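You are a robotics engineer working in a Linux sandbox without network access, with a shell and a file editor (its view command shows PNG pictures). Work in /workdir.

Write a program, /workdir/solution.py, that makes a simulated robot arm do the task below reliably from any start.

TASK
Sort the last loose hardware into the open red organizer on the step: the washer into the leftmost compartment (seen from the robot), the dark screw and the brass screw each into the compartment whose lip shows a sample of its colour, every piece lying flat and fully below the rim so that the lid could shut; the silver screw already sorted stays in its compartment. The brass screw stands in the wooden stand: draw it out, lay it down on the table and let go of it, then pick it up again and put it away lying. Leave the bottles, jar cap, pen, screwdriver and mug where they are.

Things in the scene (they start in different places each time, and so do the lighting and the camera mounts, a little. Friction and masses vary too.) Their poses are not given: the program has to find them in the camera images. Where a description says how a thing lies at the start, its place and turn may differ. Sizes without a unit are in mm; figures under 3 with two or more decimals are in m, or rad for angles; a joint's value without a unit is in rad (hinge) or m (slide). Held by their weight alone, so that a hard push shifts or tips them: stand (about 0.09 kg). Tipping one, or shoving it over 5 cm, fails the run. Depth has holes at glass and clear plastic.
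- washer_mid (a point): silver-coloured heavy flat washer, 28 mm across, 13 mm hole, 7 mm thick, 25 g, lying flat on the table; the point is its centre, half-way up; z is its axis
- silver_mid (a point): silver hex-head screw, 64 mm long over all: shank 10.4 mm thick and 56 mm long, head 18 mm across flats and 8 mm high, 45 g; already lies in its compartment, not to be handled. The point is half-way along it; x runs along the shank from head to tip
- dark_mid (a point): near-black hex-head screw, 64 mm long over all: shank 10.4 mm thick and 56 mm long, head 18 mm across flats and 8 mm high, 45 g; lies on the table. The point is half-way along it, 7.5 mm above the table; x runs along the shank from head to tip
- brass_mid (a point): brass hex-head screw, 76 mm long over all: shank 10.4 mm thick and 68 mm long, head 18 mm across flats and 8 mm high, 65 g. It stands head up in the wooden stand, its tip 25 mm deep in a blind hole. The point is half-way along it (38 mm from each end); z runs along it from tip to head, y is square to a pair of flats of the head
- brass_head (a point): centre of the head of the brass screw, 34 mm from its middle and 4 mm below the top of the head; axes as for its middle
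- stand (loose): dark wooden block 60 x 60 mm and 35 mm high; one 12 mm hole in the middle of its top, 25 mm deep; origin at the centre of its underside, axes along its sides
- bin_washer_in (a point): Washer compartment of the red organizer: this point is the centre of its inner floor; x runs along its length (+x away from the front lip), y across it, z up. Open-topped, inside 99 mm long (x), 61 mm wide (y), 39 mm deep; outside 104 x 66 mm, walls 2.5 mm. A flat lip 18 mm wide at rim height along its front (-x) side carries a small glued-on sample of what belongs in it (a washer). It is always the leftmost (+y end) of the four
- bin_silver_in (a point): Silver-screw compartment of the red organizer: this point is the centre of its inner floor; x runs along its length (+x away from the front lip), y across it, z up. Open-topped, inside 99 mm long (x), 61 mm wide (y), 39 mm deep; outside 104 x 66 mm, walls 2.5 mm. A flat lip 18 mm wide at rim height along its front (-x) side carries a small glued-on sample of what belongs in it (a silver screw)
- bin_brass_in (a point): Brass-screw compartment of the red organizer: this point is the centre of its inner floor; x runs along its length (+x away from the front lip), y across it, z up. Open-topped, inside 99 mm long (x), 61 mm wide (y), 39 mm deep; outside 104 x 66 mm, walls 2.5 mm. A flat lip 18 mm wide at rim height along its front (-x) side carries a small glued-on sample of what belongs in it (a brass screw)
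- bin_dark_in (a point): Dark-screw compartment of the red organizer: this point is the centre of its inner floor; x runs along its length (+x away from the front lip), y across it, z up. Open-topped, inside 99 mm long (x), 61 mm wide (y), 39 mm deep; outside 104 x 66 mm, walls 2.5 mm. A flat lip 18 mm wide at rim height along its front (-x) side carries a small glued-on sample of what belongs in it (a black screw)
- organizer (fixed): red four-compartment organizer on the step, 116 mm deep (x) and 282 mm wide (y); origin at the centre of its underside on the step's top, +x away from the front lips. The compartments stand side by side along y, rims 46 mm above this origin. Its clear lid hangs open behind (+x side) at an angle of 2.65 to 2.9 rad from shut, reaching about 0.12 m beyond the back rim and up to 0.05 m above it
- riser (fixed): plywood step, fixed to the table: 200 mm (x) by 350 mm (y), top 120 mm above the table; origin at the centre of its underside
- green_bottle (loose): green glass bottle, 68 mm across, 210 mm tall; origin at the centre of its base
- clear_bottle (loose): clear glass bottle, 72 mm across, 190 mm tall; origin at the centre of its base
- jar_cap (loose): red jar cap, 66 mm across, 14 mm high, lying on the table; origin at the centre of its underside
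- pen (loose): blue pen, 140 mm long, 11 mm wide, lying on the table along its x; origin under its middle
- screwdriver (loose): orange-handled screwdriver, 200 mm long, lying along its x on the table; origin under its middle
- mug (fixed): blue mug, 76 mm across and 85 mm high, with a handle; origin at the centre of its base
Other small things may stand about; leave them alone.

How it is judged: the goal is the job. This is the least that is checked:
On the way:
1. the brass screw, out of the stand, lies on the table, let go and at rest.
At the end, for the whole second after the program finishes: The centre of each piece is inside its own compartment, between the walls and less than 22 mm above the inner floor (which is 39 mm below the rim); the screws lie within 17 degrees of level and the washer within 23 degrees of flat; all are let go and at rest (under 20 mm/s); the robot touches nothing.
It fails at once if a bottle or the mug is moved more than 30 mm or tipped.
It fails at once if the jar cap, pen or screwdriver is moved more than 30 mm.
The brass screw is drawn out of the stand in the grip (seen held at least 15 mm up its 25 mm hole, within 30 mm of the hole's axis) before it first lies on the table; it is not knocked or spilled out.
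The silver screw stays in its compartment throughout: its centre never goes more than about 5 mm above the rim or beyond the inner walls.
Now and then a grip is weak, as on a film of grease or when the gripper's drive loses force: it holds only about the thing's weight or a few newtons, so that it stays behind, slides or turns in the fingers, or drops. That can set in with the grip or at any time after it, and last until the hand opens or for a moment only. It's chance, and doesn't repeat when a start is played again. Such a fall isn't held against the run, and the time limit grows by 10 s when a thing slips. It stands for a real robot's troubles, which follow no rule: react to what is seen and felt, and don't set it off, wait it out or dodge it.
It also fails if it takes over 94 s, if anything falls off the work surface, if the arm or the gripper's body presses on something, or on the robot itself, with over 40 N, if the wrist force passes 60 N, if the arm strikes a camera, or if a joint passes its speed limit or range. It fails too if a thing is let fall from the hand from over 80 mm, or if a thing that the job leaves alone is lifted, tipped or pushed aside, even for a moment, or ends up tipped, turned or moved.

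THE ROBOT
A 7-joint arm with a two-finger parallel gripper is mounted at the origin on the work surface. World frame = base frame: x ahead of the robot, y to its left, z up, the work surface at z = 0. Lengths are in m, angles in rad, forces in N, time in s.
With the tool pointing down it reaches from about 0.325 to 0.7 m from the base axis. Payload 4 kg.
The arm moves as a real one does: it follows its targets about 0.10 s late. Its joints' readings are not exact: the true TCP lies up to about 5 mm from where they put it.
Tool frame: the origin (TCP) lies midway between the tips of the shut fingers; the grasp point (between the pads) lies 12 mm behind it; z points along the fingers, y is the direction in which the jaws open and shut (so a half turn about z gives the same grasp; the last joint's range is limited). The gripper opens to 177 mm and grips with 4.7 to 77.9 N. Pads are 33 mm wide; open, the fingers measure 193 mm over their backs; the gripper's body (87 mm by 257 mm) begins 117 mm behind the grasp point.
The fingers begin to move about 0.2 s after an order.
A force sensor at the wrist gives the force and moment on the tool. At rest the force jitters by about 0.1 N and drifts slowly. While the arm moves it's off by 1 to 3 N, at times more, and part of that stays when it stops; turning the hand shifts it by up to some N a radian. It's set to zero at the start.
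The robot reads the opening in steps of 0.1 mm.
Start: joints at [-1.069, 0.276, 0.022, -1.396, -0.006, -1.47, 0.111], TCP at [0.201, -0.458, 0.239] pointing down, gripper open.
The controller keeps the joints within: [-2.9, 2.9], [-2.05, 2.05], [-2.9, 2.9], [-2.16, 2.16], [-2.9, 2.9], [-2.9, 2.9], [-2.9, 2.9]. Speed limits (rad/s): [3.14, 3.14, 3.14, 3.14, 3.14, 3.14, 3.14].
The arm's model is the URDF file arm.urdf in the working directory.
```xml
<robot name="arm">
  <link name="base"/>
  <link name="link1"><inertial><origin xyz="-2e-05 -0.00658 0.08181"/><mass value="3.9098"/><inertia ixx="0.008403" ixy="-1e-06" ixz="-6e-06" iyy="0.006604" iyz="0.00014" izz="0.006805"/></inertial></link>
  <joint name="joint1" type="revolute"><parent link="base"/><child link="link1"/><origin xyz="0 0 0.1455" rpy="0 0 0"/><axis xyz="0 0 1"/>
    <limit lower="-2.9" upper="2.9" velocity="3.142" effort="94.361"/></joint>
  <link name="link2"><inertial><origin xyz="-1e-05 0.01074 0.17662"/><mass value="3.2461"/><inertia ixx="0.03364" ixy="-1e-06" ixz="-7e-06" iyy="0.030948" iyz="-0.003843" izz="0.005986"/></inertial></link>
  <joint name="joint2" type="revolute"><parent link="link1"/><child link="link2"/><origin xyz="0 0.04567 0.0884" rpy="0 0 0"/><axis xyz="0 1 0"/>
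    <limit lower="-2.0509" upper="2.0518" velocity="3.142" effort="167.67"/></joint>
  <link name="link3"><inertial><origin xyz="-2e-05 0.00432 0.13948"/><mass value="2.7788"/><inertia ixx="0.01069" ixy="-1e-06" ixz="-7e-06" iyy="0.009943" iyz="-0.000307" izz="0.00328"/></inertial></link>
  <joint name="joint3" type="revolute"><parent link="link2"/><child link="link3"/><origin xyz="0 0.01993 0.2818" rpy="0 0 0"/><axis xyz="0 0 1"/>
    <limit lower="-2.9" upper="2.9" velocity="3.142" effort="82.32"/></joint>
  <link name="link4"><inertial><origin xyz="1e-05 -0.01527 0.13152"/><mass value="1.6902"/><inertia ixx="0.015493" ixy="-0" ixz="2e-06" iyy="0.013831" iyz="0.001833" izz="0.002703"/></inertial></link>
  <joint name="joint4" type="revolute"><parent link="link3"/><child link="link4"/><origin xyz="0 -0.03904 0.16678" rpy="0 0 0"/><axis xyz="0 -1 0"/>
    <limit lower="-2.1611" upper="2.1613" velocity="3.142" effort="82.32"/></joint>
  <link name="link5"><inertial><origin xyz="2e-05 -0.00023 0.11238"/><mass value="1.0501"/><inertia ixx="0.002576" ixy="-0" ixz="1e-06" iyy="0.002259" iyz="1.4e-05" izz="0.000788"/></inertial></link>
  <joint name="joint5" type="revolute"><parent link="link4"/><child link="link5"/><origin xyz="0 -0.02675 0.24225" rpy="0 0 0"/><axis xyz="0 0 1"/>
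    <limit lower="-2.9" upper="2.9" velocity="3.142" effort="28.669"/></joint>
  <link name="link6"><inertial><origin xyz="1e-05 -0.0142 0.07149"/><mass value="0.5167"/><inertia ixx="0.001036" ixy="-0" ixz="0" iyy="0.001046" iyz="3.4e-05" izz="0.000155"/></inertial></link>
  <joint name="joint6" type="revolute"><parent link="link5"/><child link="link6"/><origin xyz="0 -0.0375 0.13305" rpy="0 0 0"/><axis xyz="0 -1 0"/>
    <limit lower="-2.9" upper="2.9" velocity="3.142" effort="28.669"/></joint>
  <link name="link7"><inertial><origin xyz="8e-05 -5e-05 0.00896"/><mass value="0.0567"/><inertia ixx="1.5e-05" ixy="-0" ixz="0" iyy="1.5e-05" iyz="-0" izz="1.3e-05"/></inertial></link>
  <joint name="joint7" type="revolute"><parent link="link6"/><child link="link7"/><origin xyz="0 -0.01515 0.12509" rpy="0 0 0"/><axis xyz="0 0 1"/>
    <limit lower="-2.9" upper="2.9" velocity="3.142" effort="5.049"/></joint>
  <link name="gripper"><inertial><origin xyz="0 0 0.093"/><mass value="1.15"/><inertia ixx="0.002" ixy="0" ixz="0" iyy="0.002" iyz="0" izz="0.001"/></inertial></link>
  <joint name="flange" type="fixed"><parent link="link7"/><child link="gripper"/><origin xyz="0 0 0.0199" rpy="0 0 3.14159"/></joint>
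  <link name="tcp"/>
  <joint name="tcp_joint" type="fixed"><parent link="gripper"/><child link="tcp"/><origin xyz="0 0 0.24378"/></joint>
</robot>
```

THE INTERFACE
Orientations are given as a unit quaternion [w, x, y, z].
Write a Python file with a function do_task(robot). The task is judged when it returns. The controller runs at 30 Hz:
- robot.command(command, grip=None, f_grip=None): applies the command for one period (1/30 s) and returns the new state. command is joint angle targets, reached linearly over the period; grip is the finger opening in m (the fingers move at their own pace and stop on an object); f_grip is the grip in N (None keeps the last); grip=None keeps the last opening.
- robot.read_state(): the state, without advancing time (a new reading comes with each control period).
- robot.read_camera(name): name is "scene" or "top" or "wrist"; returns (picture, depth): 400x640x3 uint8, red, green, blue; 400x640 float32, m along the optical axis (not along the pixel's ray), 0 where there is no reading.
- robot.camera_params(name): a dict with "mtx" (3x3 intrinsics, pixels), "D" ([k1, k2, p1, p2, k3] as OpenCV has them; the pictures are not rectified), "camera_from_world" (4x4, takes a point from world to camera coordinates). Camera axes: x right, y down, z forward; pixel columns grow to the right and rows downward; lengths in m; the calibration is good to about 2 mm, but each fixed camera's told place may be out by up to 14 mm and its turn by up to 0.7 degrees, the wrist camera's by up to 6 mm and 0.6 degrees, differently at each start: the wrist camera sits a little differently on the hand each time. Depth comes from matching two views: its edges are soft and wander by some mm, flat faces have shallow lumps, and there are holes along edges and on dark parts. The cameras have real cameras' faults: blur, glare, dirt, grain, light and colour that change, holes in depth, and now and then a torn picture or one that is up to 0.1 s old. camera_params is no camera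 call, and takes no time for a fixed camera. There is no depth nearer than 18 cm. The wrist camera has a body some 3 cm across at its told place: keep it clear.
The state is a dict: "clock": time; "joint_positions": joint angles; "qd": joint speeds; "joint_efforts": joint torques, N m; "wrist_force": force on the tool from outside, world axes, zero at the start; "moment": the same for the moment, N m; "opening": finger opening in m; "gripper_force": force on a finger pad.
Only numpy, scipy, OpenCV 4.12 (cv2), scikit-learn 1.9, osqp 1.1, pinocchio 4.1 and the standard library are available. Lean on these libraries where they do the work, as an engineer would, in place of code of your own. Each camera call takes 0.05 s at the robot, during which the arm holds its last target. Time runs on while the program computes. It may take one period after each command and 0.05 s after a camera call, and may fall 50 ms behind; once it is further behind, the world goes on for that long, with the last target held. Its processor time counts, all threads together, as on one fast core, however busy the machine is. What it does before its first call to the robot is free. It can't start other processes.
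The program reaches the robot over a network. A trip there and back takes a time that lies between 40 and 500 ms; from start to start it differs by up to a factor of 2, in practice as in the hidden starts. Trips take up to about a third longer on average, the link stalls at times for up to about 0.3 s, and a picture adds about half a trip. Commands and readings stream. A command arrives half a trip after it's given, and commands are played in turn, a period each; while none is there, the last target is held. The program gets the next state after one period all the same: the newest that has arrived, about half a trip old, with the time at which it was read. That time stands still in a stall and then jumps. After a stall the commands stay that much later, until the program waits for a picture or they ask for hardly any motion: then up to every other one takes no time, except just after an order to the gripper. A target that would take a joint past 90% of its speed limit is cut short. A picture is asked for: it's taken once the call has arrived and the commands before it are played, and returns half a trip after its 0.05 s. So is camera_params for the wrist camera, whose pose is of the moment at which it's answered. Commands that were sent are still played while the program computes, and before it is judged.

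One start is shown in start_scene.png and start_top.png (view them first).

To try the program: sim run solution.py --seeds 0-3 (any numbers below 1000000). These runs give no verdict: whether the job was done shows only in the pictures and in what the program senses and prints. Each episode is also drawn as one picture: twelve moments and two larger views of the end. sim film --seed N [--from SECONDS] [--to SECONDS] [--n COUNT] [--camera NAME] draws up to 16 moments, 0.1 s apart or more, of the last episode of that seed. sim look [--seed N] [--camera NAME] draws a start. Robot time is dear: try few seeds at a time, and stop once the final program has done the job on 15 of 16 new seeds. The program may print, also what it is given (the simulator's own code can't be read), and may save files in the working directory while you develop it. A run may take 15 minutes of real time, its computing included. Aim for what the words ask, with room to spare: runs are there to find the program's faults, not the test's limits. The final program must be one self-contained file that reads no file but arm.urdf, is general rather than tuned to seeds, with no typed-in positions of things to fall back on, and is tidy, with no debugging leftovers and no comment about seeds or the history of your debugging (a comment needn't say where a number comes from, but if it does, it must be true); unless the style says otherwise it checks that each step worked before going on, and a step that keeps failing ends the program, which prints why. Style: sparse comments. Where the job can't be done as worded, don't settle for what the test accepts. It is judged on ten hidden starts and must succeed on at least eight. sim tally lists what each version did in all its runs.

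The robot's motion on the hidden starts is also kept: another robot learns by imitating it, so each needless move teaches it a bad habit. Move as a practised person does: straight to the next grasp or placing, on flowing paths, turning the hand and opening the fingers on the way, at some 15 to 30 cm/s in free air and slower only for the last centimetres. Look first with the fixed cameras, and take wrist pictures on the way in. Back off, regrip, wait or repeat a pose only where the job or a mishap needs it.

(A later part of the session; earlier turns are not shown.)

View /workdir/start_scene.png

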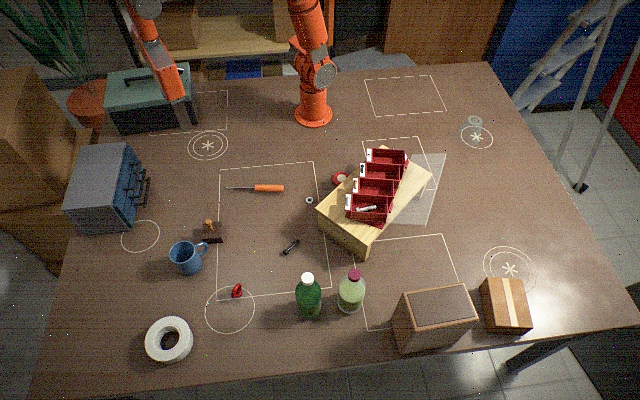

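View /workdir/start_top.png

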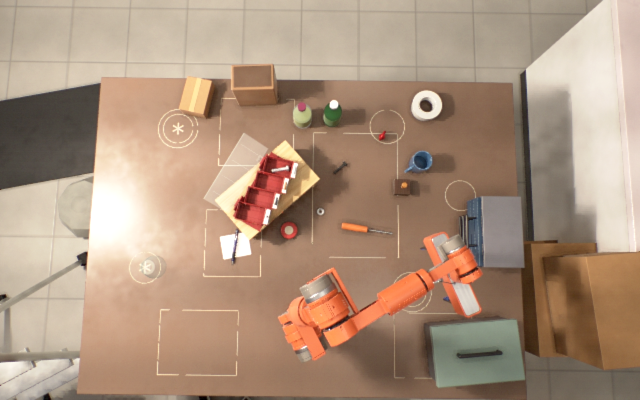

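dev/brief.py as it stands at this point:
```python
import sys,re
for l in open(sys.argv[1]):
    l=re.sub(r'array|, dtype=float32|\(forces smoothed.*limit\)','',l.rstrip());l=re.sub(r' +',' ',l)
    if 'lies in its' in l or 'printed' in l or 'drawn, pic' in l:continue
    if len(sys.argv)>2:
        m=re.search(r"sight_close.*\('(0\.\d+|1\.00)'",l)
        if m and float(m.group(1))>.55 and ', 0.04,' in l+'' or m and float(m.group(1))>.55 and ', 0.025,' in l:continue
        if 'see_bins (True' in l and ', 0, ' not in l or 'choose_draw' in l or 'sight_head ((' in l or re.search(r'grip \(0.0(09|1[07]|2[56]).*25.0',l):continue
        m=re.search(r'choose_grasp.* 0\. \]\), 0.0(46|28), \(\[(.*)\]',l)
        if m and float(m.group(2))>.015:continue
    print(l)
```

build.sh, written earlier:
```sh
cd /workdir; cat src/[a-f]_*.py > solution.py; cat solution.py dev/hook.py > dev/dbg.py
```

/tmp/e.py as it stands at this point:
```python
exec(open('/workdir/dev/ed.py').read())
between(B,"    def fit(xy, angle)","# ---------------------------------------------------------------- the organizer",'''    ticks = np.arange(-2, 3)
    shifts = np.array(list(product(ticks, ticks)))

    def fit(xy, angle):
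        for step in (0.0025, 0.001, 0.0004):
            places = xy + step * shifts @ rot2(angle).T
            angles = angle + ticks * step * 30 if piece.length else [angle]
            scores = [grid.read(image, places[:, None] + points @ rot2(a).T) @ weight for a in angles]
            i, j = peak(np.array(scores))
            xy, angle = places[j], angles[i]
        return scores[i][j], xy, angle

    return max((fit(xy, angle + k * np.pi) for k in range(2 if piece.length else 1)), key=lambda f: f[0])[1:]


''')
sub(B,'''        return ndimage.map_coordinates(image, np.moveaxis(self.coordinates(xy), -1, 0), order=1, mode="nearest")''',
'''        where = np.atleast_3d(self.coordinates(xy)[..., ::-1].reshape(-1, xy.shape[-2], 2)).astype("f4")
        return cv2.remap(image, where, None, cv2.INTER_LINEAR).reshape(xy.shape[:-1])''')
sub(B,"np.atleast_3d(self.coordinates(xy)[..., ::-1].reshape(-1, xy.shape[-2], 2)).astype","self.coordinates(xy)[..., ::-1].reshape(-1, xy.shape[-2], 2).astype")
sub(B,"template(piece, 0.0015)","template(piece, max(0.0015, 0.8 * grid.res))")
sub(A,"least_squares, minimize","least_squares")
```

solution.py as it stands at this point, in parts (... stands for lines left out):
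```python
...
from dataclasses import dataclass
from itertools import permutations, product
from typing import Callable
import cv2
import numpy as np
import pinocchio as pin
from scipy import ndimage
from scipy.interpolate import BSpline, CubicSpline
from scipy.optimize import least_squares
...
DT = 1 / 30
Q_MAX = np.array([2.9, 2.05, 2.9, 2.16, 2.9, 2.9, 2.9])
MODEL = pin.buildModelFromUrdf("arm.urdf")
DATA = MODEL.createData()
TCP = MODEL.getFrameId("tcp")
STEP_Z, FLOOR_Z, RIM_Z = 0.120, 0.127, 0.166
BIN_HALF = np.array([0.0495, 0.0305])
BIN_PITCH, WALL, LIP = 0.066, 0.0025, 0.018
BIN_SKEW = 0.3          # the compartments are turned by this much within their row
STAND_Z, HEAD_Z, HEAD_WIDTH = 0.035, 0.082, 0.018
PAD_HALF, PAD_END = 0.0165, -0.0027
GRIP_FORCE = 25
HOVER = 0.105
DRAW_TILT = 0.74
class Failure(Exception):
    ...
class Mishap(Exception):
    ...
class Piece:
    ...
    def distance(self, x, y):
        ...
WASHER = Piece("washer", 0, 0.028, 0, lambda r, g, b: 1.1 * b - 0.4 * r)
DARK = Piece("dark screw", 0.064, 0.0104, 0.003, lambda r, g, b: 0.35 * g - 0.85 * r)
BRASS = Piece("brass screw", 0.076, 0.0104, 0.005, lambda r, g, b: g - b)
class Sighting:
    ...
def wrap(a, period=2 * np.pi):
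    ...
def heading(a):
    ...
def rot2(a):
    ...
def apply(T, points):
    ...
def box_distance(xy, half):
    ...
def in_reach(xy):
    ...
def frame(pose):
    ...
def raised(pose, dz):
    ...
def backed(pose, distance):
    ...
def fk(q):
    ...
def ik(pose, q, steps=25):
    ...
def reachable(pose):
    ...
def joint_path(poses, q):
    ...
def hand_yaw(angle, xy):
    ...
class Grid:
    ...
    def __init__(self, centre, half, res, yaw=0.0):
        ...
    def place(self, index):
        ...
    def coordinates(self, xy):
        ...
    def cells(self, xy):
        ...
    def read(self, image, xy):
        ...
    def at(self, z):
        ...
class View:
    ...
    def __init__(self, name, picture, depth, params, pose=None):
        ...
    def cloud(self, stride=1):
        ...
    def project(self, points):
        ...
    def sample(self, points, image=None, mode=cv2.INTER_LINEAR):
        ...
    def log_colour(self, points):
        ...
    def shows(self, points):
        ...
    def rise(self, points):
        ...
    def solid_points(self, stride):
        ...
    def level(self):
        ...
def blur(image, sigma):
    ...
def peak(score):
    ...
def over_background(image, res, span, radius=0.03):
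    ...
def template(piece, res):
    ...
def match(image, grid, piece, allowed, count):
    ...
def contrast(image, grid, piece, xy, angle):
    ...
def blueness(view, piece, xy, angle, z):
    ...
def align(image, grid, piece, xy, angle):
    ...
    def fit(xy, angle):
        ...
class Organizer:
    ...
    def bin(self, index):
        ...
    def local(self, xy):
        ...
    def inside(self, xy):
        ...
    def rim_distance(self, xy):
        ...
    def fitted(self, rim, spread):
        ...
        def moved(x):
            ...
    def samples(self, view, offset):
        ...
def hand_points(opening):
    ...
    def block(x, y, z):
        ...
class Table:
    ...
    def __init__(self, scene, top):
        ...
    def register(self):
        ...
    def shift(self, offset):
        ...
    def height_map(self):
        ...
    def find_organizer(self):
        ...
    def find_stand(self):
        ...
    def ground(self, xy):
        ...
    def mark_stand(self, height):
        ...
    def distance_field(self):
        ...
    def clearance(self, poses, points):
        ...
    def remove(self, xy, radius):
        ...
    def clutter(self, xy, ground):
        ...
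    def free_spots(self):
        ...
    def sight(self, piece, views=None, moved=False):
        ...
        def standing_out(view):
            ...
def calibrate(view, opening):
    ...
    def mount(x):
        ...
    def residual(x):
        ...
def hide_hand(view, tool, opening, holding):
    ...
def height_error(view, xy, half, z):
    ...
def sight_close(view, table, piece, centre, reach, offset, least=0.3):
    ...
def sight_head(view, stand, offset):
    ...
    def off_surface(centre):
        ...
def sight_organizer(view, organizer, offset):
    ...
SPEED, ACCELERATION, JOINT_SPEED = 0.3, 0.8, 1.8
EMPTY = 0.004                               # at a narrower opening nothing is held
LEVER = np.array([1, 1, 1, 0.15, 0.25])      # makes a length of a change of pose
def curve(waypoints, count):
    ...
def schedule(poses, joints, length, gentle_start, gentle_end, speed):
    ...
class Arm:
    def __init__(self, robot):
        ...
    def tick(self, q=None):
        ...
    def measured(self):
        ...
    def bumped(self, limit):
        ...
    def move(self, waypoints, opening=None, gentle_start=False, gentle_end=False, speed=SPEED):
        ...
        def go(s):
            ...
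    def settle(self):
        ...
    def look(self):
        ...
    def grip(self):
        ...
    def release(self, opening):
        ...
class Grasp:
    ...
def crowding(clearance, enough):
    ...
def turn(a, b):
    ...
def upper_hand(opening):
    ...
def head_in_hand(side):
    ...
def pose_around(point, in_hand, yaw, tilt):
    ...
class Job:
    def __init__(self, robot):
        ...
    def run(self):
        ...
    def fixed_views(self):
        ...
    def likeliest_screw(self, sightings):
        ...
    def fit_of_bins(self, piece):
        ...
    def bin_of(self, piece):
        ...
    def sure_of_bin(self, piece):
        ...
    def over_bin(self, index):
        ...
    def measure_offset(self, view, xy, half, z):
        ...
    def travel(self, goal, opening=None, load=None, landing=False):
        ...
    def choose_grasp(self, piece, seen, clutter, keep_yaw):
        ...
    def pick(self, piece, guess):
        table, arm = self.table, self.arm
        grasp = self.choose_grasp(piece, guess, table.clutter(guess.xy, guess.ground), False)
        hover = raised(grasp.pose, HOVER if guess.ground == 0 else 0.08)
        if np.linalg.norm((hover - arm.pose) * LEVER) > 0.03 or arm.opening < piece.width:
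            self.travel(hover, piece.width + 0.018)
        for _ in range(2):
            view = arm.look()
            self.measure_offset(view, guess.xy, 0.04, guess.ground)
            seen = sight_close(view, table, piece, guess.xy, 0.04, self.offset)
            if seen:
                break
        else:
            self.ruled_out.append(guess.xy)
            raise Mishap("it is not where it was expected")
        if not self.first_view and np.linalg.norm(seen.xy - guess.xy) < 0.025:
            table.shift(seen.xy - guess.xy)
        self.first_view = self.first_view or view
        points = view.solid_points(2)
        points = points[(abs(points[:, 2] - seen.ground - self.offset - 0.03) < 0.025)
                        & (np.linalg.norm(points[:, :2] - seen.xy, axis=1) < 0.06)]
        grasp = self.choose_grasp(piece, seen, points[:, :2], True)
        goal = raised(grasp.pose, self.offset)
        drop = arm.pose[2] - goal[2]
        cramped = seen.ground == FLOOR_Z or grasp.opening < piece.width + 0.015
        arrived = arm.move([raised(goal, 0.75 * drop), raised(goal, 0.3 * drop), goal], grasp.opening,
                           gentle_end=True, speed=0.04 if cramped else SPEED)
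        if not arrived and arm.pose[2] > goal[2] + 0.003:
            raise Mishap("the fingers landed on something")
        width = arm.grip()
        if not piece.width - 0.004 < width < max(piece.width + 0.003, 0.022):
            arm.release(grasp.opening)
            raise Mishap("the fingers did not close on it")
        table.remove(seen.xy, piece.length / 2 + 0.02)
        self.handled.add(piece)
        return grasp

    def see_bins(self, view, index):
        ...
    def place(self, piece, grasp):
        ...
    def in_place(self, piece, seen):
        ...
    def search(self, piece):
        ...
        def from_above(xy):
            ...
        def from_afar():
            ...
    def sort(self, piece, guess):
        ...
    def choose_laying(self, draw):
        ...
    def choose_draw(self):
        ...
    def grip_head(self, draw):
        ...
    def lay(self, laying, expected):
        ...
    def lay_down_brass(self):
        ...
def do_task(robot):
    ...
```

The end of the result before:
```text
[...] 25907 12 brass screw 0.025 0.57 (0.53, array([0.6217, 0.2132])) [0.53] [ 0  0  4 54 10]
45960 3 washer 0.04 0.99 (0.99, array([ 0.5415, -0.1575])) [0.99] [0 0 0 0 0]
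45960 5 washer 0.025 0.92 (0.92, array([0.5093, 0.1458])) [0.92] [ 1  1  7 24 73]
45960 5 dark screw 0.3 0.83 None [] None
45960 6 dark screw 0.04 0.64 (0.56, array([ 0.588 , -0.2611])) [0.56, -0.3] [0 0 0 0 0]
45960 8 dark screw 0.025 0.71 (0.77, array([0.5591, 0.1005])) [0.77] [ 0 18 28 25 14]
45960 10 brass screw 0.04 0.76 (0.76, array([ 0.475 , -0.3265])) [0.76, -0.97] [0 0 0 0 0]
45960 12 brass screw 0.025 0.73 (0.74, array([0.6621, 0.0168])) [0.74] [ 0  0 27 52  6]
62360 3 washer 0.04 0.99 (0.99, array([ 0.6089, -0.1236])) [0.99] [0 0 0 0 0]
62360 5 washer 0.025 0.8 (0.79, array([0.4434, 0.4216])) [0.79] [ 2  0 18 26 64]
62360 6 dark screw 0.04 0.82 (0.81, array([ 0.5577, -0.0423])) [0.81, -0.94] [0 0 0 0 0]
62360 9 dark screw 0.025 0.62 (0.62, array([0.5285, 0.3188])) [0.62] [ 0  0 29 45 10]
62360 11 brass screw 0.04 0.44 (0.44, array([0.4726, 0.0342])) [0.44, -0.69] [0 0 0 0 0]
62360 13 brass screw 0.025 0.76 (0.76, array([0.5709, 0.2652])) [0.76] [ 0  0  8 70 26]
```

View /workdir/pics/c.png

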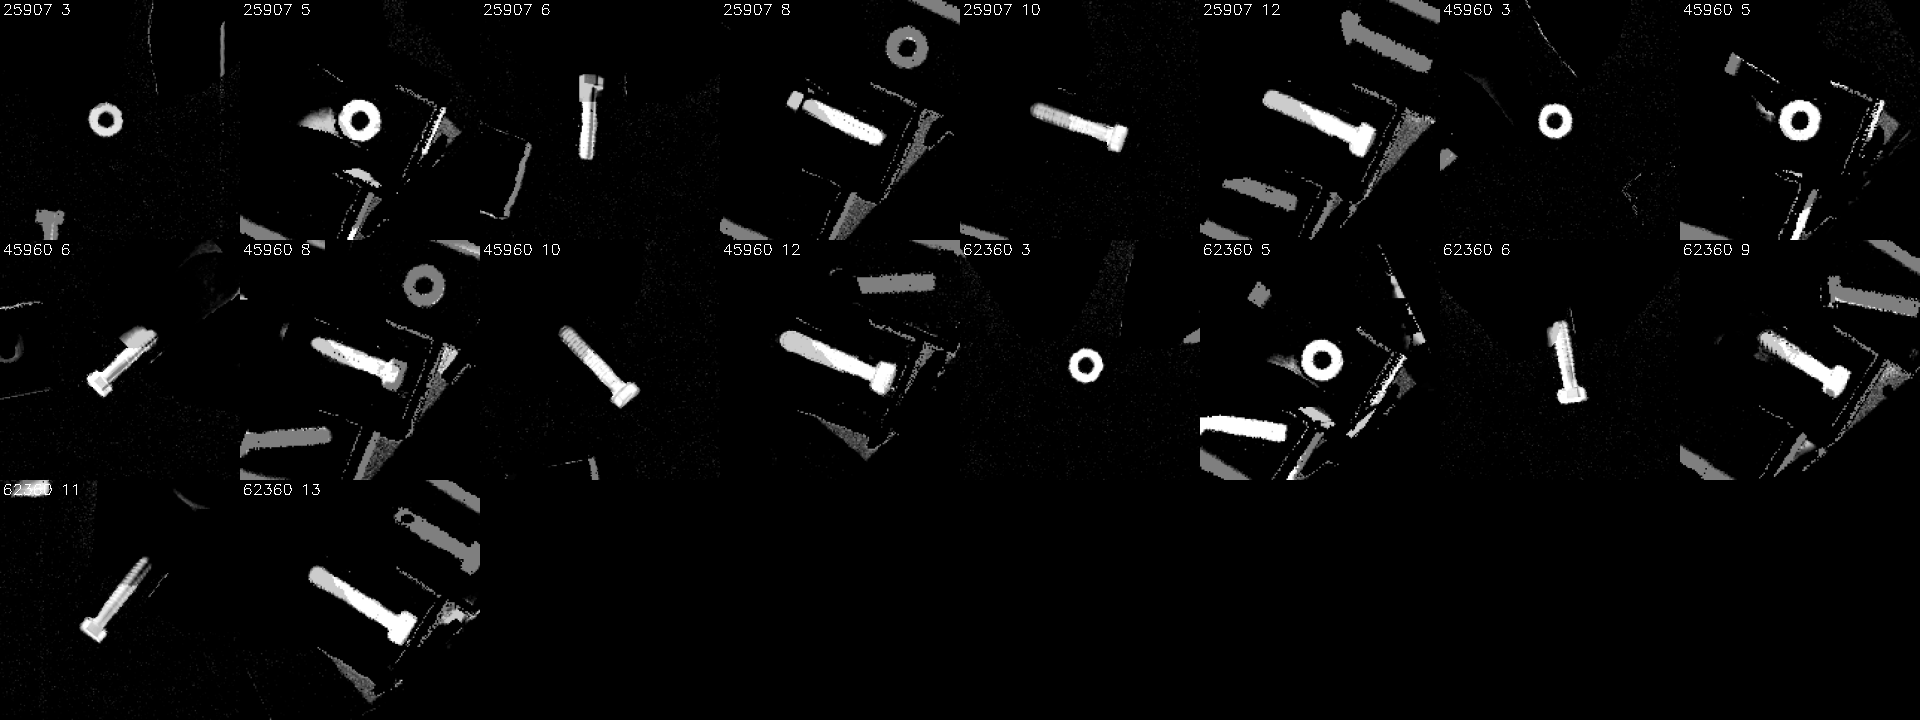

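```bash
cd /workdir; cat > /tmp/e.py <<'E'
exec(open('/workdir/dev/ed.py').read())
sub(F,'''        if np.linalg.norm((hover - arm.pose) * LEVER) > 0.03 or''','''        short = hover - [*(0.025 * heading(hover[3])), 0, 0, 0]     # the fingers hide none of it from here
        if piece.length and table.clearance([raised(short, -0.02)], hand_points(0.03))[0] > 0.015 and reachable(short):
            hover = short
        if np.linalg.norm((hover - arm.pose) * LEVER) > 0.035 or''')
E
python /tmp/e.py; sh dev/build.sh
inj(){ sed "s/^INJECT=\[\]/INJECT=$2/" dev/dbg.py > dev/inj$1.py; sim run dev/inj$1.py --seeds $1 > /tmp/i$1.txt; python dev/brief.py /tmp/i$1.txt; }
inj 31 "[(1,2.35,'drop'),(4,2.0,'drop')]"; inj 34 "[(3,1.4,.0003)]";  inj 35 "[(2,1.9,'drop'),(4,.7,'drop')]"
```

```text
seed 31: ran (12.69 s, 1.68 s of it while the program computed)
 peaks : {'wrist_N': 2.22, 'joint_speed': 0.2}
 4.0 sight_close ('washer', 0.04, 'off -4.4', ('0.99', ([ 0.634 , -0.1786]), ([-3., 3.]), '0.00', 0.0))
 4.0 choose_grasp (([ 0.634 , -0.1786, 0.002 , 0.1554, 0. ]), 0.046, ([0.04]))
 5.7 grip (0.026418, 25.0)
 INJECT drop [0.5512 0.1207 0.1879]
 8.4 The washer: it slipped out of the fingers.
 8.9 sight_close ('washer', 0.06, 'off -4.4', None)
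 8.9 sight_close ('washer', 0.26, 'off -4.4', None)
 9.5 The washer: there is no room to grip it.
 9.6 sight_close ('washer', 0.06, 'off -4.4', None)
 9.7 sight_close ('washer', 0.26, 'off -4.4', None)
 10.1 The washer: there is no room to grip it.
 10.2 sight_close ('washer', 0.06, 'off -4.4', None)
 10.3 sight_close ('washer', 0.26, 'off -4.4', None)
 10.8 The washer: there is no room to grip it.
 10.9 sight_close ('washer', 0.06, 'off -4.4', None)
 10.9 sight_close ('washer', 0.26, 'off -4.4', None)
 11.4 The washer: there is no room to grip it.
 11.4 Stopped: the washer could not be put away.
 11.4 key 69693
1 run
seed 34: ran (40.34 s, 1.02 s of it while the program computed)
 peaks : {'wrist_N': 6.99, 'joint_speed': 0.43}
 3.9 sight_close ('washer', 0.04, 'off -3.8', ('0.99', ([ 0.615, -0.124]), ([1.4, 4. ]), '0.00', 0.0))
 3.9 choose_grasp (([ 0.615 , -0.124 , 0.002 , -0.1064, 0. ]), 0.046, ([0.0246]))
 5.8 grip (0.026418, 25.0)
 9.0 see_bins (True, 0, 'off -4.0', [[-0.3, 0.5, -0.8], [1.0, -0.8, -1.0]])
 10.9 sight_close ('washer', 0.025, 'off -4.0', ('0.80', ([0.4485, 0.3341]), ([-0.6, 1. ]), '0.00', 0.127))
 14.1 sight_close ('dark screw', 0.04, 'off -3.3', ('0.92', ([ 0.5157, -0.0895]), ([0.4974, 5.3283]), '0.94', 0.0))
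 14.1 choose_grasp (([ 0.5139, -0.0919, 0.002 , 0.9422, 0. ]), 0.028, ([0.04]))
 16.0 grip (0.009879, 25.0)
 18.9 see_bins (True, 2, 'off -4.3', [[-1.0, 0.5, -0.8], [2.0, -0.8, -1.0]])
 20.5 sight_close ('dark screw', 0.025, 'off -4.3', ('0.74', ([0.5617, 0.2603]), ([-0.7776, -2.6685]), '1.35', 0.127))
 20.6 choose_draw (([ 0.565 , -0.2368, 0.0704, 0.5551, -0.74 ]), ([ 0.4443, -0.1578, 0.013 , 0.9551, 0.74 ]))
 24.0 sight_head (([ 0.5675, -0.2325, 0.0784]), ([1.1236, 3.5049]))
 25.6 grip (0.01887, 25.0)
 INJECT 0.0003 [ 0.5467 -0.2212 0.1203]
 31.1 sight_close ('brass screw', 0.04, 'off -2.9', ('0.94', ([ 0.4311, -0.1775]), ([-0.3381, -1.4957]), '4.11', 0.0))
 31.1 choose_grasp (([ 0.4339, -0.1734, 0.002 , 0.9722, 0. ]), 0.028, ([0.04]))
 32.8 grip (0.009879, 25.0)
 36.1 see_bins (True, 1, 'off -4.1', [[-1.0, 0.5, -0.8], [2.0, -0.8, -1.0]])
 38.0 sight_close ('brass screw', 0.025, 'off -4.1', ('0.56', ([0.5055, 0.2998]), ([-0.8279, 0.7813]), '4.48', 0.127))
 39.0 Each piece was seen lying in its compartment.
 39.0 key 80161
1 run
seed 35: ran (53.34 s, 2.13 s of it while the program computed)
 peaks : {'wrist_N': 3.9, 'joint_speed': 0.46}
 3.9 sight_close ('washer', 0.04, 'off -3.2', ('0.98', ([ 0.6164, -0.23 ]), ([-3.6, 9. ]), '0.00', 0.0))
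 3.9 choose_grasp (([ 0.6164, -0.23 , 0.002 , 0.1554, 0. ]), 0.046, ([0.0348]))
 5.6 grip (0.026529, 25.0)
 8.7 see_bins (True, 0, 'off -3.1', [[0.3, -1.0, -0.4], [-0.9, -0.9, 0.7]])
 10.6 sight_close ('washer', 0.025, 'off -3.1', ('0.86', ([0.4852, 0.2667]), ([0.6, 0.6]), '0.00', 0.127))
 14.1 sight_close ('dark screw', 0.04, 'off -2.2', ('0.88', ([ 0.4619, -0.0659]), ([-6.6986, 10.653 ]), '0.17', 0.0))
 14.1 choose_grasp (([ 0.459 , -0.0665, 0.002 , 0.1748, 0. ]), 0.028, ([0.04]))
 16.0 grip (0.009879, 25.0)
 INJECT drop [0.4931 0.0548 0.1505]
 18.1 The dark screw: it slipped out of the fingers.
 18.8 sight_close ('dark screw', 0.06, 'off -2.2', None)
 19.0 sight_close ('dark screw', 0.26, 'off -2.2', None)
 20.7 sight_close ('dark screw', 0.06, 'off -2.2', None)
 20.9 sight_close ('dark screw', 0.26, 'off -2.2', None)
 21.9 sight_close ('dark screw', 0.06, 'off -2.2', ('0.80', ([0.5027, 0.1181]), ([ 2., 48.]), '0.76', 0.0))
 23.3 sight_close ('dark screw', 0.04, 'off -2.8', ('0.70', ([0.5047, 0.1168]), ([ 1.912 , -1.2843]), '0.72', 0.0))
 23.3 choose_grasp (([ 0.5084, 0.1201, 0.0069, 0.7224, -0.3 ]), 0.028, ([0.0045]))
 25.1 grip (0.009435, 25.0)
 27.4 see_bins (True, 1, 'off -2.8', [[0.3, -1.0, -0.4], [-0.9, -0.9, 0.7]])
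 29.2 sight_close ('dark screw', 0.025, 'off -2.8', ('0.68', ([0.545 , 0.2414]), ([ 0.1059, -1.5982]), '1.43', 0.127))
 29.2 choose_draw (([ 0.5551, -0.2869, 0.0704, 0.6293, -0.74 ]), ([ 0.4744, -0.2179, 0.013 , 0.6293, 0.74 ]))
 32.7 sight_head (([ 0.5559, -0.2863, 0.0788]), ([-0.5119, -0.2863]))
 34.3 grip (0.018981, 25.0)
 INJECT drop [ 0.5546 -0.2872 0.0713]
 35.4 The brass screw: it slipped out of the fingers.
 36.7 sight_head (([ 0.5526, -0.2874, 0.0784]), ([-3.768 , -1.4354]))
 38.3 grip (0.018981, 25.0)
 44.2 sight_close ('brass screw', 0.04, 'off -2.3', ('0.92', ([ 0.4557, -0.231 ]), ([-0.7378, -0.0047]), '3.76', 0.0))
 44.2 choose_grasp (([ 0.4597, -0.2281, 0.002 , 0.6166, 0. ]), 0.028, ([0.04]))
 46.0 grip (0.009879, 25.0)
 49.3 see_bins (True, 3, 'off -3.5', [[0.8, -2.0, -0.4], [-1.6, -1.8, 0.7]])
 51.1 sight_close ('brass screw', 0.025, 'off -3.5', ('0.78', ([0.666 , 0.1789]), ([ 0.4645, -1.4211]), '4.57', 0.127))
 52.0 Each piece was seen lying in its compartment.
 52.0 key 33680
1 run
```

```bash
cd /workdir && sh dev/build.sh; wc -l solution.py src/*; sed -n 1,420p solution.py
```

```bash
cd /workdir && sed -n 420,830p solution.py
```

```bash
cd /workdir && sed -n '830,$p' solution.py
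```

```text
  1239 solution.py
   155 src/a_head.py
   235 src/b_view.py
   193 src/c_survey.py
   127 src/d_wrist.py
   131 src/e_arm.py
   398 src/f_job.py
  2478 total
"""Sorts the washer, the dark screw and the brass screw into the red organizer.

A hand pose is [x, y, z, yaw, tilt]: the TCP, the heading of the tool's x axis (the wrist
camera's side), and a turn about the jaw axis, positive when the hand leans to the camera's side.
"""
from dataclasses import dataclass
from itertools import permutations, product
from typing import Callable

import cv2
import numpy as np
import pinocchio as pin
from scipy import ndimage
from scipy.interpolate import BSpline, CubicSpline
from scipy.optimize import least_squares

cv2.setNumThreads(1)

DT = 1 / 30
Q_MAX = np.array([2.9, 2.05, 2.9, 2.16, 2.9, 2.9, 2.9])
MODEL = pin.buildModelFromUrdf("arm.urdf")
DATA = MODEL.createData()
TCP = MODEL.getFrameId("tcp")

STEP_Z, FLOOR_Z, RIM_Z = 0.120, 0.127, 0.166
BIN_HALF = np.array([0.0495, 0.0305])
BIN_PITCH, WALL, LIP = 0.066, 0.0025, 0.018
BIN_SKEW = 0.3          # the compartments are turned by this much within their row
STAND_Z, HEAD_Z, HEAD_WIDTH = 0.035, 0.082, 0.018
PAD_HALF, PAD_END = 0.0165, -0.0027
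GRIP_FORCE = 25
HOVER = 0.105
DRAW_TILT = 0.74


class Failure(Exception):
    """The job cannot go on."""


class Mishap(Exception):
    """A step went wrong and can be tried again."""


@dataclass(frozen=True)
class Piece:
    name: str
    length: float       # zero for the washer
    width: float        # between the pads
    balance: float      # where it is gripped, from its middle towards its head
    tint: Callable      # of log red, green and blue; higher on the piece than around it

    def distance(self, x, y):
        """Signed distance from its outline seen from above; x runs from head to tip."""
        if not self.length:
            return abs(np.hypot(x, y) - 0.01025) - 0.00375
        shank = np.maximum(abs(x) - self.length / 2, abs(y) - self.width / 2)
        return np.minimum(shank, np.maximum(abs(x + self.length / 2 - 0.004) - 0.004, abs(y) - 0.01))


WASHER = Piece("washer", 0, 0.028, 0, lambda r, g, b: 1.1 * b - 0.4 * r)
DARK = Piece("dark screw", 0.064, 0.0104, 0.003, lambda r, g, b: 0.35 * g - 0.85 * r)
BRASS = Piece("brass screw", 0.076, 0.0104, 0.005, lambda r, g, b: g - b)


@dataclass
class Sighting:
    score: float
    xy: np.ndarray
    angle: float
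    ground: float = 0.0


# ---------------------------------------------------------------- geometry

def wrap(a, period=2 * np.pi):
    return (a + period / 2) % period - period / 2


def heading(a):
    return np.array([np.cos(a), np.sin(a)])


def rot2(a):
    return np.array([[np.cos(a), -np.sin(a)], [np.sin(a), np.cos(a)]])


def apply(T, points):
    return points @ T[:3, :3].T + T[:3, 3]


def box_distance(xy, half):
    outside = abs(xy) - half
    return np.linalg.norm(outside.clip(0), axis=-1) + outside.max(-1).clip(max=0)


def in_reach(xy):
    radius = np.hypot(xy[..., 0], xy[..., 1])
    return (radius > 0.3) & (radius < 0.76) & (xy[..., 0] > 0.1)


def frame(pose):
    c, s, ct, st = np.cos(pose[3]), np.sin(pose[3]), np.cos(pose[4]), np.sin(pose[4])
    return np.array([[c * ct, s, -c * st, pose[0]], [s * ct, -c, -s * st, pose[1]],
                     [-st, 0, -ct, pose[2]], [0, 0, 0, 1]])


def raised(pose, dz):
    return pose + [0, 0, dz, 0, 0]


def backed(pose, distance):
    return pose - np.r_[distance * frame(pose)[:3, 2], 0, 0]


def fk(q):
    pin.framesForwardKinematics(MODEL, DATA, q)
    return DATA.oMf[TCP].homogeneous


def ik(pose, q, steps=25):
    """Joints for a pose with the third joint left as it is, or None if out of range."""
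    goal, q, free = frame(pose), q.copy(), [0, 1, 3, 4, 5, 6]
    for _ in range(steps):
        T = fk(q)
        error = np.r_[goal[:3, 3] - T[:3, 3], pin.log3(goal[:3, :3] @ T[:3, :3].T)]
        if error @ error < 1e-9:
            in_range = np.all(abs(q) < Q_MAX - 0.03) and q[3] < -0.2 and -2.0 < q[5] < -0.25
            return q if in_range else None
        J = pin.computeFrameJacobian(MODEL, DATA, q, TCP, pin.LOCAL_WORLD_ALIGNED)[:, free]
        dq = np.linalg.solve(J.T @ J + 1e-6 * np.eye(6), J.T @ error)
        q[free] += dq / max(1, abs(dq).max() / 0.5)
    return None


def reachable(pose):
    azimuth = np.arctan2(pose[1], pose[0])
    q = ik(pose, np.array([azimuth, 0.5, 0.02, -1.5, 0, -1.2, azimuth - pose[3]]))
    return q is not None and np.all(abs(q) < Q_MAX - 0.12) and -1.9 < q[5] < -0.35


def joint_path(poses, q):
    """Joints from q through the poses, or None if one of them is out of range."""
    path = [q]
    for pose in poses:
        path.append(ik(pose, path[-1]))
        if path[-1] is None:
            return None
    return path


def hand_yaw(angle, xy):
    """The angle, give or take full turns, that lies in the last joint's range at that place."""
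    azimuth = np.arctan2(xy[1], xy[0])
    return azimuth + wrap(angle - azimuth)


# ---------------------------------------------------------------- pictures

class Grid:
    """A horizontal raster: rows run along its x axis, columns along its y axis."""

    def __init__(self, centre, half, res, yaw=0.0):
        self.centre, self.res, self.yaw = np.array(centre, float), res, yaw
        self.mid = np.round(np.broadcast_to(half, 2) / res).astype(int)
        self.shape = tuple(2 * self.mid + 1)
        self.xy = self.place(np.moveaxis(np.indices(self.shape), 0, -1))

    def place(self, index):
        return (np.asarray(index) - self.mid) * self.res @ rot2(self.yaw).T + self.centre

    def coordinates(self, xy):
        return (xy - self.centre) @ rot2(self.yaw) / self.res + self.mid

    def cells(self, xy):
        index = np.round(self.coordinates(xy)).astype(int)
        return index[..., 0].clip(0, self.shape[0] - 1), index[..., 1].clip(0, self.shape[1] - 1)

    def read(self, image, xy):
        where = self.coordinates(xy)[..., ::-1].reshape(-1, xy.shape[-2], 2).astype("f4")
        return cv2.remap(image, where, None, cv2.INTER_LINEAR).reshape(xy.shape[:-1])

    def at(self, z):
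        return np.dstack([self.xy, np.broadcast_to(z, self.shape)])


class View:
    """A colour and depth picture with the pose of its camera."""
    rays = {}

    def __init__(self, name, picture, depth, params, pose=None):
        self.picture, self.depth, self.K, self.D = picture, depth, params["mtx"], params["D"]
        self.pose = np.linalg.inv(params["camera_from_world"]) if pose is None else pose.copy()
        if name not in View.rays:
            pixels = np.moveaxis(np.indices(depth.shape, "f4")[::-1], 0, -1)
            xy = cv2.undistortPoints(pixels.reshape(-1, 1, 2), self.K, self.D)
            View.rays[name] = np.dstack([xy.reshape(pixels.shape), np.ones(depth.shape, "f4")])
        self.ray = View.rays[name]
        self.unhidden = np.ones(depth.shape, "u1")

    def cloud(self, stride=1):
        """World points per pixel, NaN where there is no depth."""
        depth = self.depth[::stride, ::stride, None]
        points = self.ray[::stride, ::stride] * np.where(depth > 0, depth, np.nan)
        return cv2.transform(points, self.pose[:3])

    def project(self, points):
        p = (points - self.pose[:3, 3]) @ self.pose[:3, :3]
        x, y = p[..., 0] / p[..., 2], p[..., 1] / p[..., 2]
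        k1, k2, p1, p2, k3 = self.D
        r2 = np.minimum(x * x + y * y, 1.5)
        radial = 1 + r2 * (k1 + r2 * (k2 + r2 * k3))
        u = x * radial + 2 * p1 * x * y + p2 * (r2 + 2 * x * x)
        v = y * radial + p1 * (r2 + 2 * y * y) + 2 * p2 * x * y
        return np.stack([self.K[0, 0] * u + self.K[0, 2], self.K[1, 1] * v + self.K[1, 2]], -1)

    def sample(self, points, image=None, mode=cv2.INTER_LINEAR):
        image = self.picture if image is None else image
        return cv2.remap(image, self.project(points).astype("f4"), None, mode)

    def log_colour(self, points):
        return np.log(np.array(cv2.split(self.sample(points)), "f4") + 8)

    def shows(self, points):
        return self.sample(points, self.unhidden, cv2.INTER_NEAREST) > 0

    def rise(self, points):
        """How much higher than each point the surface seen in its direction is, NaN if unknown."""
        seen = self.sample(points, self.depth, cv2.INTER_NEAREST)
        ray = points - self.pose[:3, 3]
        return np.where(seen > 0, (seen / (ray @ self.pose[:3, 2]) - 1) * ray[..., 2], np.nan)

    def solid_points(self, stride):
        """The cloud without the false points that soft depth edges leave in mid-air."""
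        depth, kernel = self.depth, np.ones((3, 3), "u1")
        spread = cv2.dilate(depth, kernel) - cv2.erode(np.where(depth > 0, depth, 9), kernel)
        keep = ((depth > 0) & (spread < 8 * depth / self.K[0, 0]))[::stride, ::stride]
        return self.cloud(stride)[keep]

    def level(self):
        """Corrects the camera's tilt and height so that the table is the plane z = 0."""
        p = self.cloud(4).reshape(-1, 3)
        p = p[(abs(p[:, 2]) < 0.05) & (np.hypot(p[:, 0] - 0.35, p[:, 1]) < 0.6)]
        A, keep = np.c_[p[:, :2], np.ones(len(p))], np.ones(len(p), bool)
        for _ in range(5):
            plane = np.linalg.lstsq(A[keep], p[keep, 2], rcond=None)[0]
            residual = p[:, 2] - A @ plane
            keep = abs(residual) < 2.5 * residual[keep].std()
        self.pose[:3, :3] = pin.exp3(np.array([-plane[1], plane[0], 0.0])) @ self.pose[:3, :3]
        self.pose[2, 3] -= plane @ [*self.pose[:2, 3], 1]


def blur(image, sigma):
    return cv2.GaussianBlur(image, (0, 0), sigma)


def peak(score):
    return np.unravel_index(np.argmax(score), score.shape)


def over_background(image, res, span, radius=0.03):
    """The image less its local median; its values lie within the span of their overall median."""
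    levels = ((image - np.median(image)) / span * 127 + 128).clip(0, 255).astype("u1")
    return (levels.astype("f4") - cv2.medianBlur(levels, round(radius / res) * 2 + 1)) * (span / 127)


def template(piece, res):
    n = round((max(piece.length, 0.028) / 2 + 0.012) / res)
    return np.moveaxis(np.mgrid[-n:n + 1, -n:n + 1], 0, -1) * res


def match(image, grid, piece, allowed, count):
    """The best places where the image is bright in the shape of the piece."""
    offsets = template(piece, grid.res)
    angles = np.arange(12) * np.pi / 12 if piece.length else [0.0]
    scores = []
    for angle in angles:
        x, y = np.moveaxis(offsets @ rot2(angle), -1, 0)
        distance = np.maximum(piece.distance(x, y), piece.distance(-x, y))
        inside, around = distance < 0, (distance > 0.002) & (distance < 0.01)
        scores.append(cv2.filter2D(image, -1, inside / inside.sum() - around / around.sum()))
    best, found = np.where(allowed, np.max(scores, 0), -1), []
    for _ in range(count):
        at = peak(best)
        if best[at] < 0.04:
            break
        xy, angle = align(image, grid, piece, grid.place(at), angles[np.argmax([s[at] for s in scores])])
        found.append(Sighting(contrast(image, grid, piece, xy, angle), xy, angle))
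        best[np.linalg.norm(grid.xy - grid.place(at), axis=-1) < 0.04] = -1
    return found


def contrast(image, grid, piece, xy, angle):
    """How much the dimmest part of the piece outshines the brightest side around it."""
    if piece.length:
        h = piece.length / 2
        along, across = np.linspace(0, 1, 8)[:, None], np.linspace(-1, 1, 8)[:, None]
        shank = np.vstack([along * [h / 2 - 0.002, 0] + [0, y] for y in (-0.0025, 0, 0.0025)])
        inner = [shank + [k * (h / 2 - 0.002), 0] for k in range(-2, 2)]
        outer = [across * [h - 0.012, 0] + [0, s * 0.014] for s in (-1, 1)]
        outer += [along * [s * 0.01, 0] + [s * (h + 0.01), 0] for s in (-1, 1)]
    else:
        circle = heading(np.arange(32) * np.pi / 16).T.reshape(4, 8, 2)
        inner = list(0.0103 * circle.reshape(2, 16, 2))
        outer = list(0.02 * circle) + [0.002 * circle.reshape(-1, 2)]
    inner, outer = ([grid.read(image, p @ rot2(angle).T + xy).mean() for p in parts] for parts in (inner, outer))
    return min(inner) - max(outer)


def blueness(view, piece, xy, angle, z):
    """How blue the line through a screw gets; the pen's dark grip would pass for one otherwise."""
    points = Grid(xy, (piece.length / 2 + 0.02, 0.02), 0.002, angle).at(z)
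    _, green, blue = view.log_colour(points)
    excess = (blue - green - np.median(blue - green)) * view.shows(points)
    return max(np.percentile(ndimage.uniform_filter1d(excess[:, 9:12].mean(1), 7), 90) - 0.16, 0)


def align(image, grid, piece, xy, angle):
    """Fits the piece's outline to the image, and tells a screw's head from its tip."""
    points = template(piece, max(0.0015, 0.8 * grid.res)).reshape(-1, 2)
    distance = piece.distance(*points.T)
    near = abs(distance) < 0.0045
    points, sign = points[near], np.tanh(-distance[near] / 0.001)
    weight = np.where(sign > 0, sign / sign[sign > 0].sum(), -sign / sign[sign < 0].sum())

    ticks = np.arange(-2, 3)
    shifts = np.array(list(product(ticks, ticks)))

    def fit(xy, angle):
        for step in (0.0025, 0.001, 0.0004):
            places = xy + step * shifts @ rot2(angle).T
            angles = angle + ticks * step * 30 if piece.length else [angle]
            scores = [grid.read(image, places[:, None] + points @ rot2(a).T) @ weight for a in angles]
            i, j = peak(np.array(scores))
            xy, angle = places[j], angles[i]
        return scores[i][j], xy, angle

    return max((fit(xy, angle + k * np.pi) for k in range(2 if piece.length else 1)), key=lambda f: f[0])[1:]


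# ---------------------------------------------------------------- the organizer

@dataclass
class Organizer:
    centre: np.ndarray
    row: float          # heading square to the row of compartments
    yaw: float          # heading of each compartment

    def bin(self, index):
        """Centre of a compartment, counted from the left."""
        return self.centre + rot2(self.row) @ [0, (1.5 - index) * BIN_PITCH]

    def local(self, xy):
        return np.array([(xy - self.bin(i)) @ rot2(self.yaw) for i in range(4)])

    def inside(self, xy):
        """Signed distance from the inner walls of each compartment."""
        return box_distance(self.local(xy), BIN_HALF)

    def rim_distance(self, xy):
        local = self.local(xy)
        walls = abs(box_distance(local, BIN_HALF + WALL / 2))
        lips = box_distance(local + [BIN_HALF[0] + WALL + LIP / 2, 0], BIN_HALF * [0, 1] + [LIP / 2, WALL])
        return np.minimum(walls, lips.clip(0)).min(0)

    def fitted(self, rim, spread):
        """The organizer moved onto points seen on its rims, and the share of them that fit."""
        def moved(x):
            return Organizer(self.centre + x[:2], self.row + x[2] * 10, self.yaw + (x[2] + x[3]) * 10)

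        rim, x = rim[::len(rim) // 400 + 1], np.zeros(4)
        for scale in (0.006, spread):
            x = least_squares(lambda x: np.r_[moved(x).rim_distance(rim), x[3] * 3], x, loss="cauchy",
                              f_scale=scale, x_scale=0.01, max_nfev=10, ftol=1e-3).x
        return moved(x), np.mean(moved(x).rim_distance(rim) < 2 * spread)

    def samples(self, view, offset):
        """For each lip, the evidence that its sample is dark and that it is brass."""
        evidence = np.zeros((4, 2))
        for i in range(1, 4):
            grid = Grid(self.bin(i) - 0.064 * heading(self.yaw), (0.008, 0.011), 0.001, self.yaw)
            points = grid.at(RIM_Z + offset + 0.006)
            shown = view.shows(points).all(0)
            if shown.mean() > 0.25:
                red, _, blue = view.log_colour(points)[:, :, shown]
                sample, label = slice(5, 11), slice(12, 17)
                dark = red[label].max(0) - np.percentile(red[sample], 40, axis=0)
                brass = np.percentile((red - blue)[sample], 75, axis=0) - (red - blue)[label].min(0)
                evidence[i] = np.median(dark) / 0.55 - 1, np.median(brass) / 0.3 - 1
        return evidence.clip(-1, 1)


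# ---------------------------------------------------------------- the table

def hand_points(opening):
    """Points on the fingers, the gripper's body, the wrist and its camera, in the tool frame."""
    def block(x, y, z):
        return np.array(list(product(x, y, z)))

    span = np.linspace
    fingers = [[x, side * (opening / 2 + back * (0.005 - 0.06 * z)), z] for x, side, back, z in
               product((-PAD_HALF, PAD_HALF), (-1, 1), (0, 1), span(-0.12, 0, 9))]
    return np.vstack([fingers,
                      block(span(-0.0435, 0.0435, 5), span(-0.1285, 0.1285, 15), [-0.129]),
                      block([-0.0435, 0.0435], span(-0.1285, 0.1285, 11), [-0.16, -0.19, -0.22]),
                      block([0.06, 0.095], [-0.025, 0.015], [-0.205, -0.24]),
                      block([-0.06, 0, 0.06], [-0.07, 0, 0.07], [-0.28, -0.34, -0.4, -0.45])])


class Table:
    """What stands on the table, as the two fixed cameras show it."""

    def __init__(self, scene, top):
        self.views = scene, top
        top.depth = cv2.medianBlur(top.depth, 5)
        for view in self.views:
            view.level()
        self.register()
        self.grid = Grid((0.42, 0), (0.5, 0.72), 0.005)
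        self.heights = self.height_map()
        self.organizer = self.find_organizer()
```

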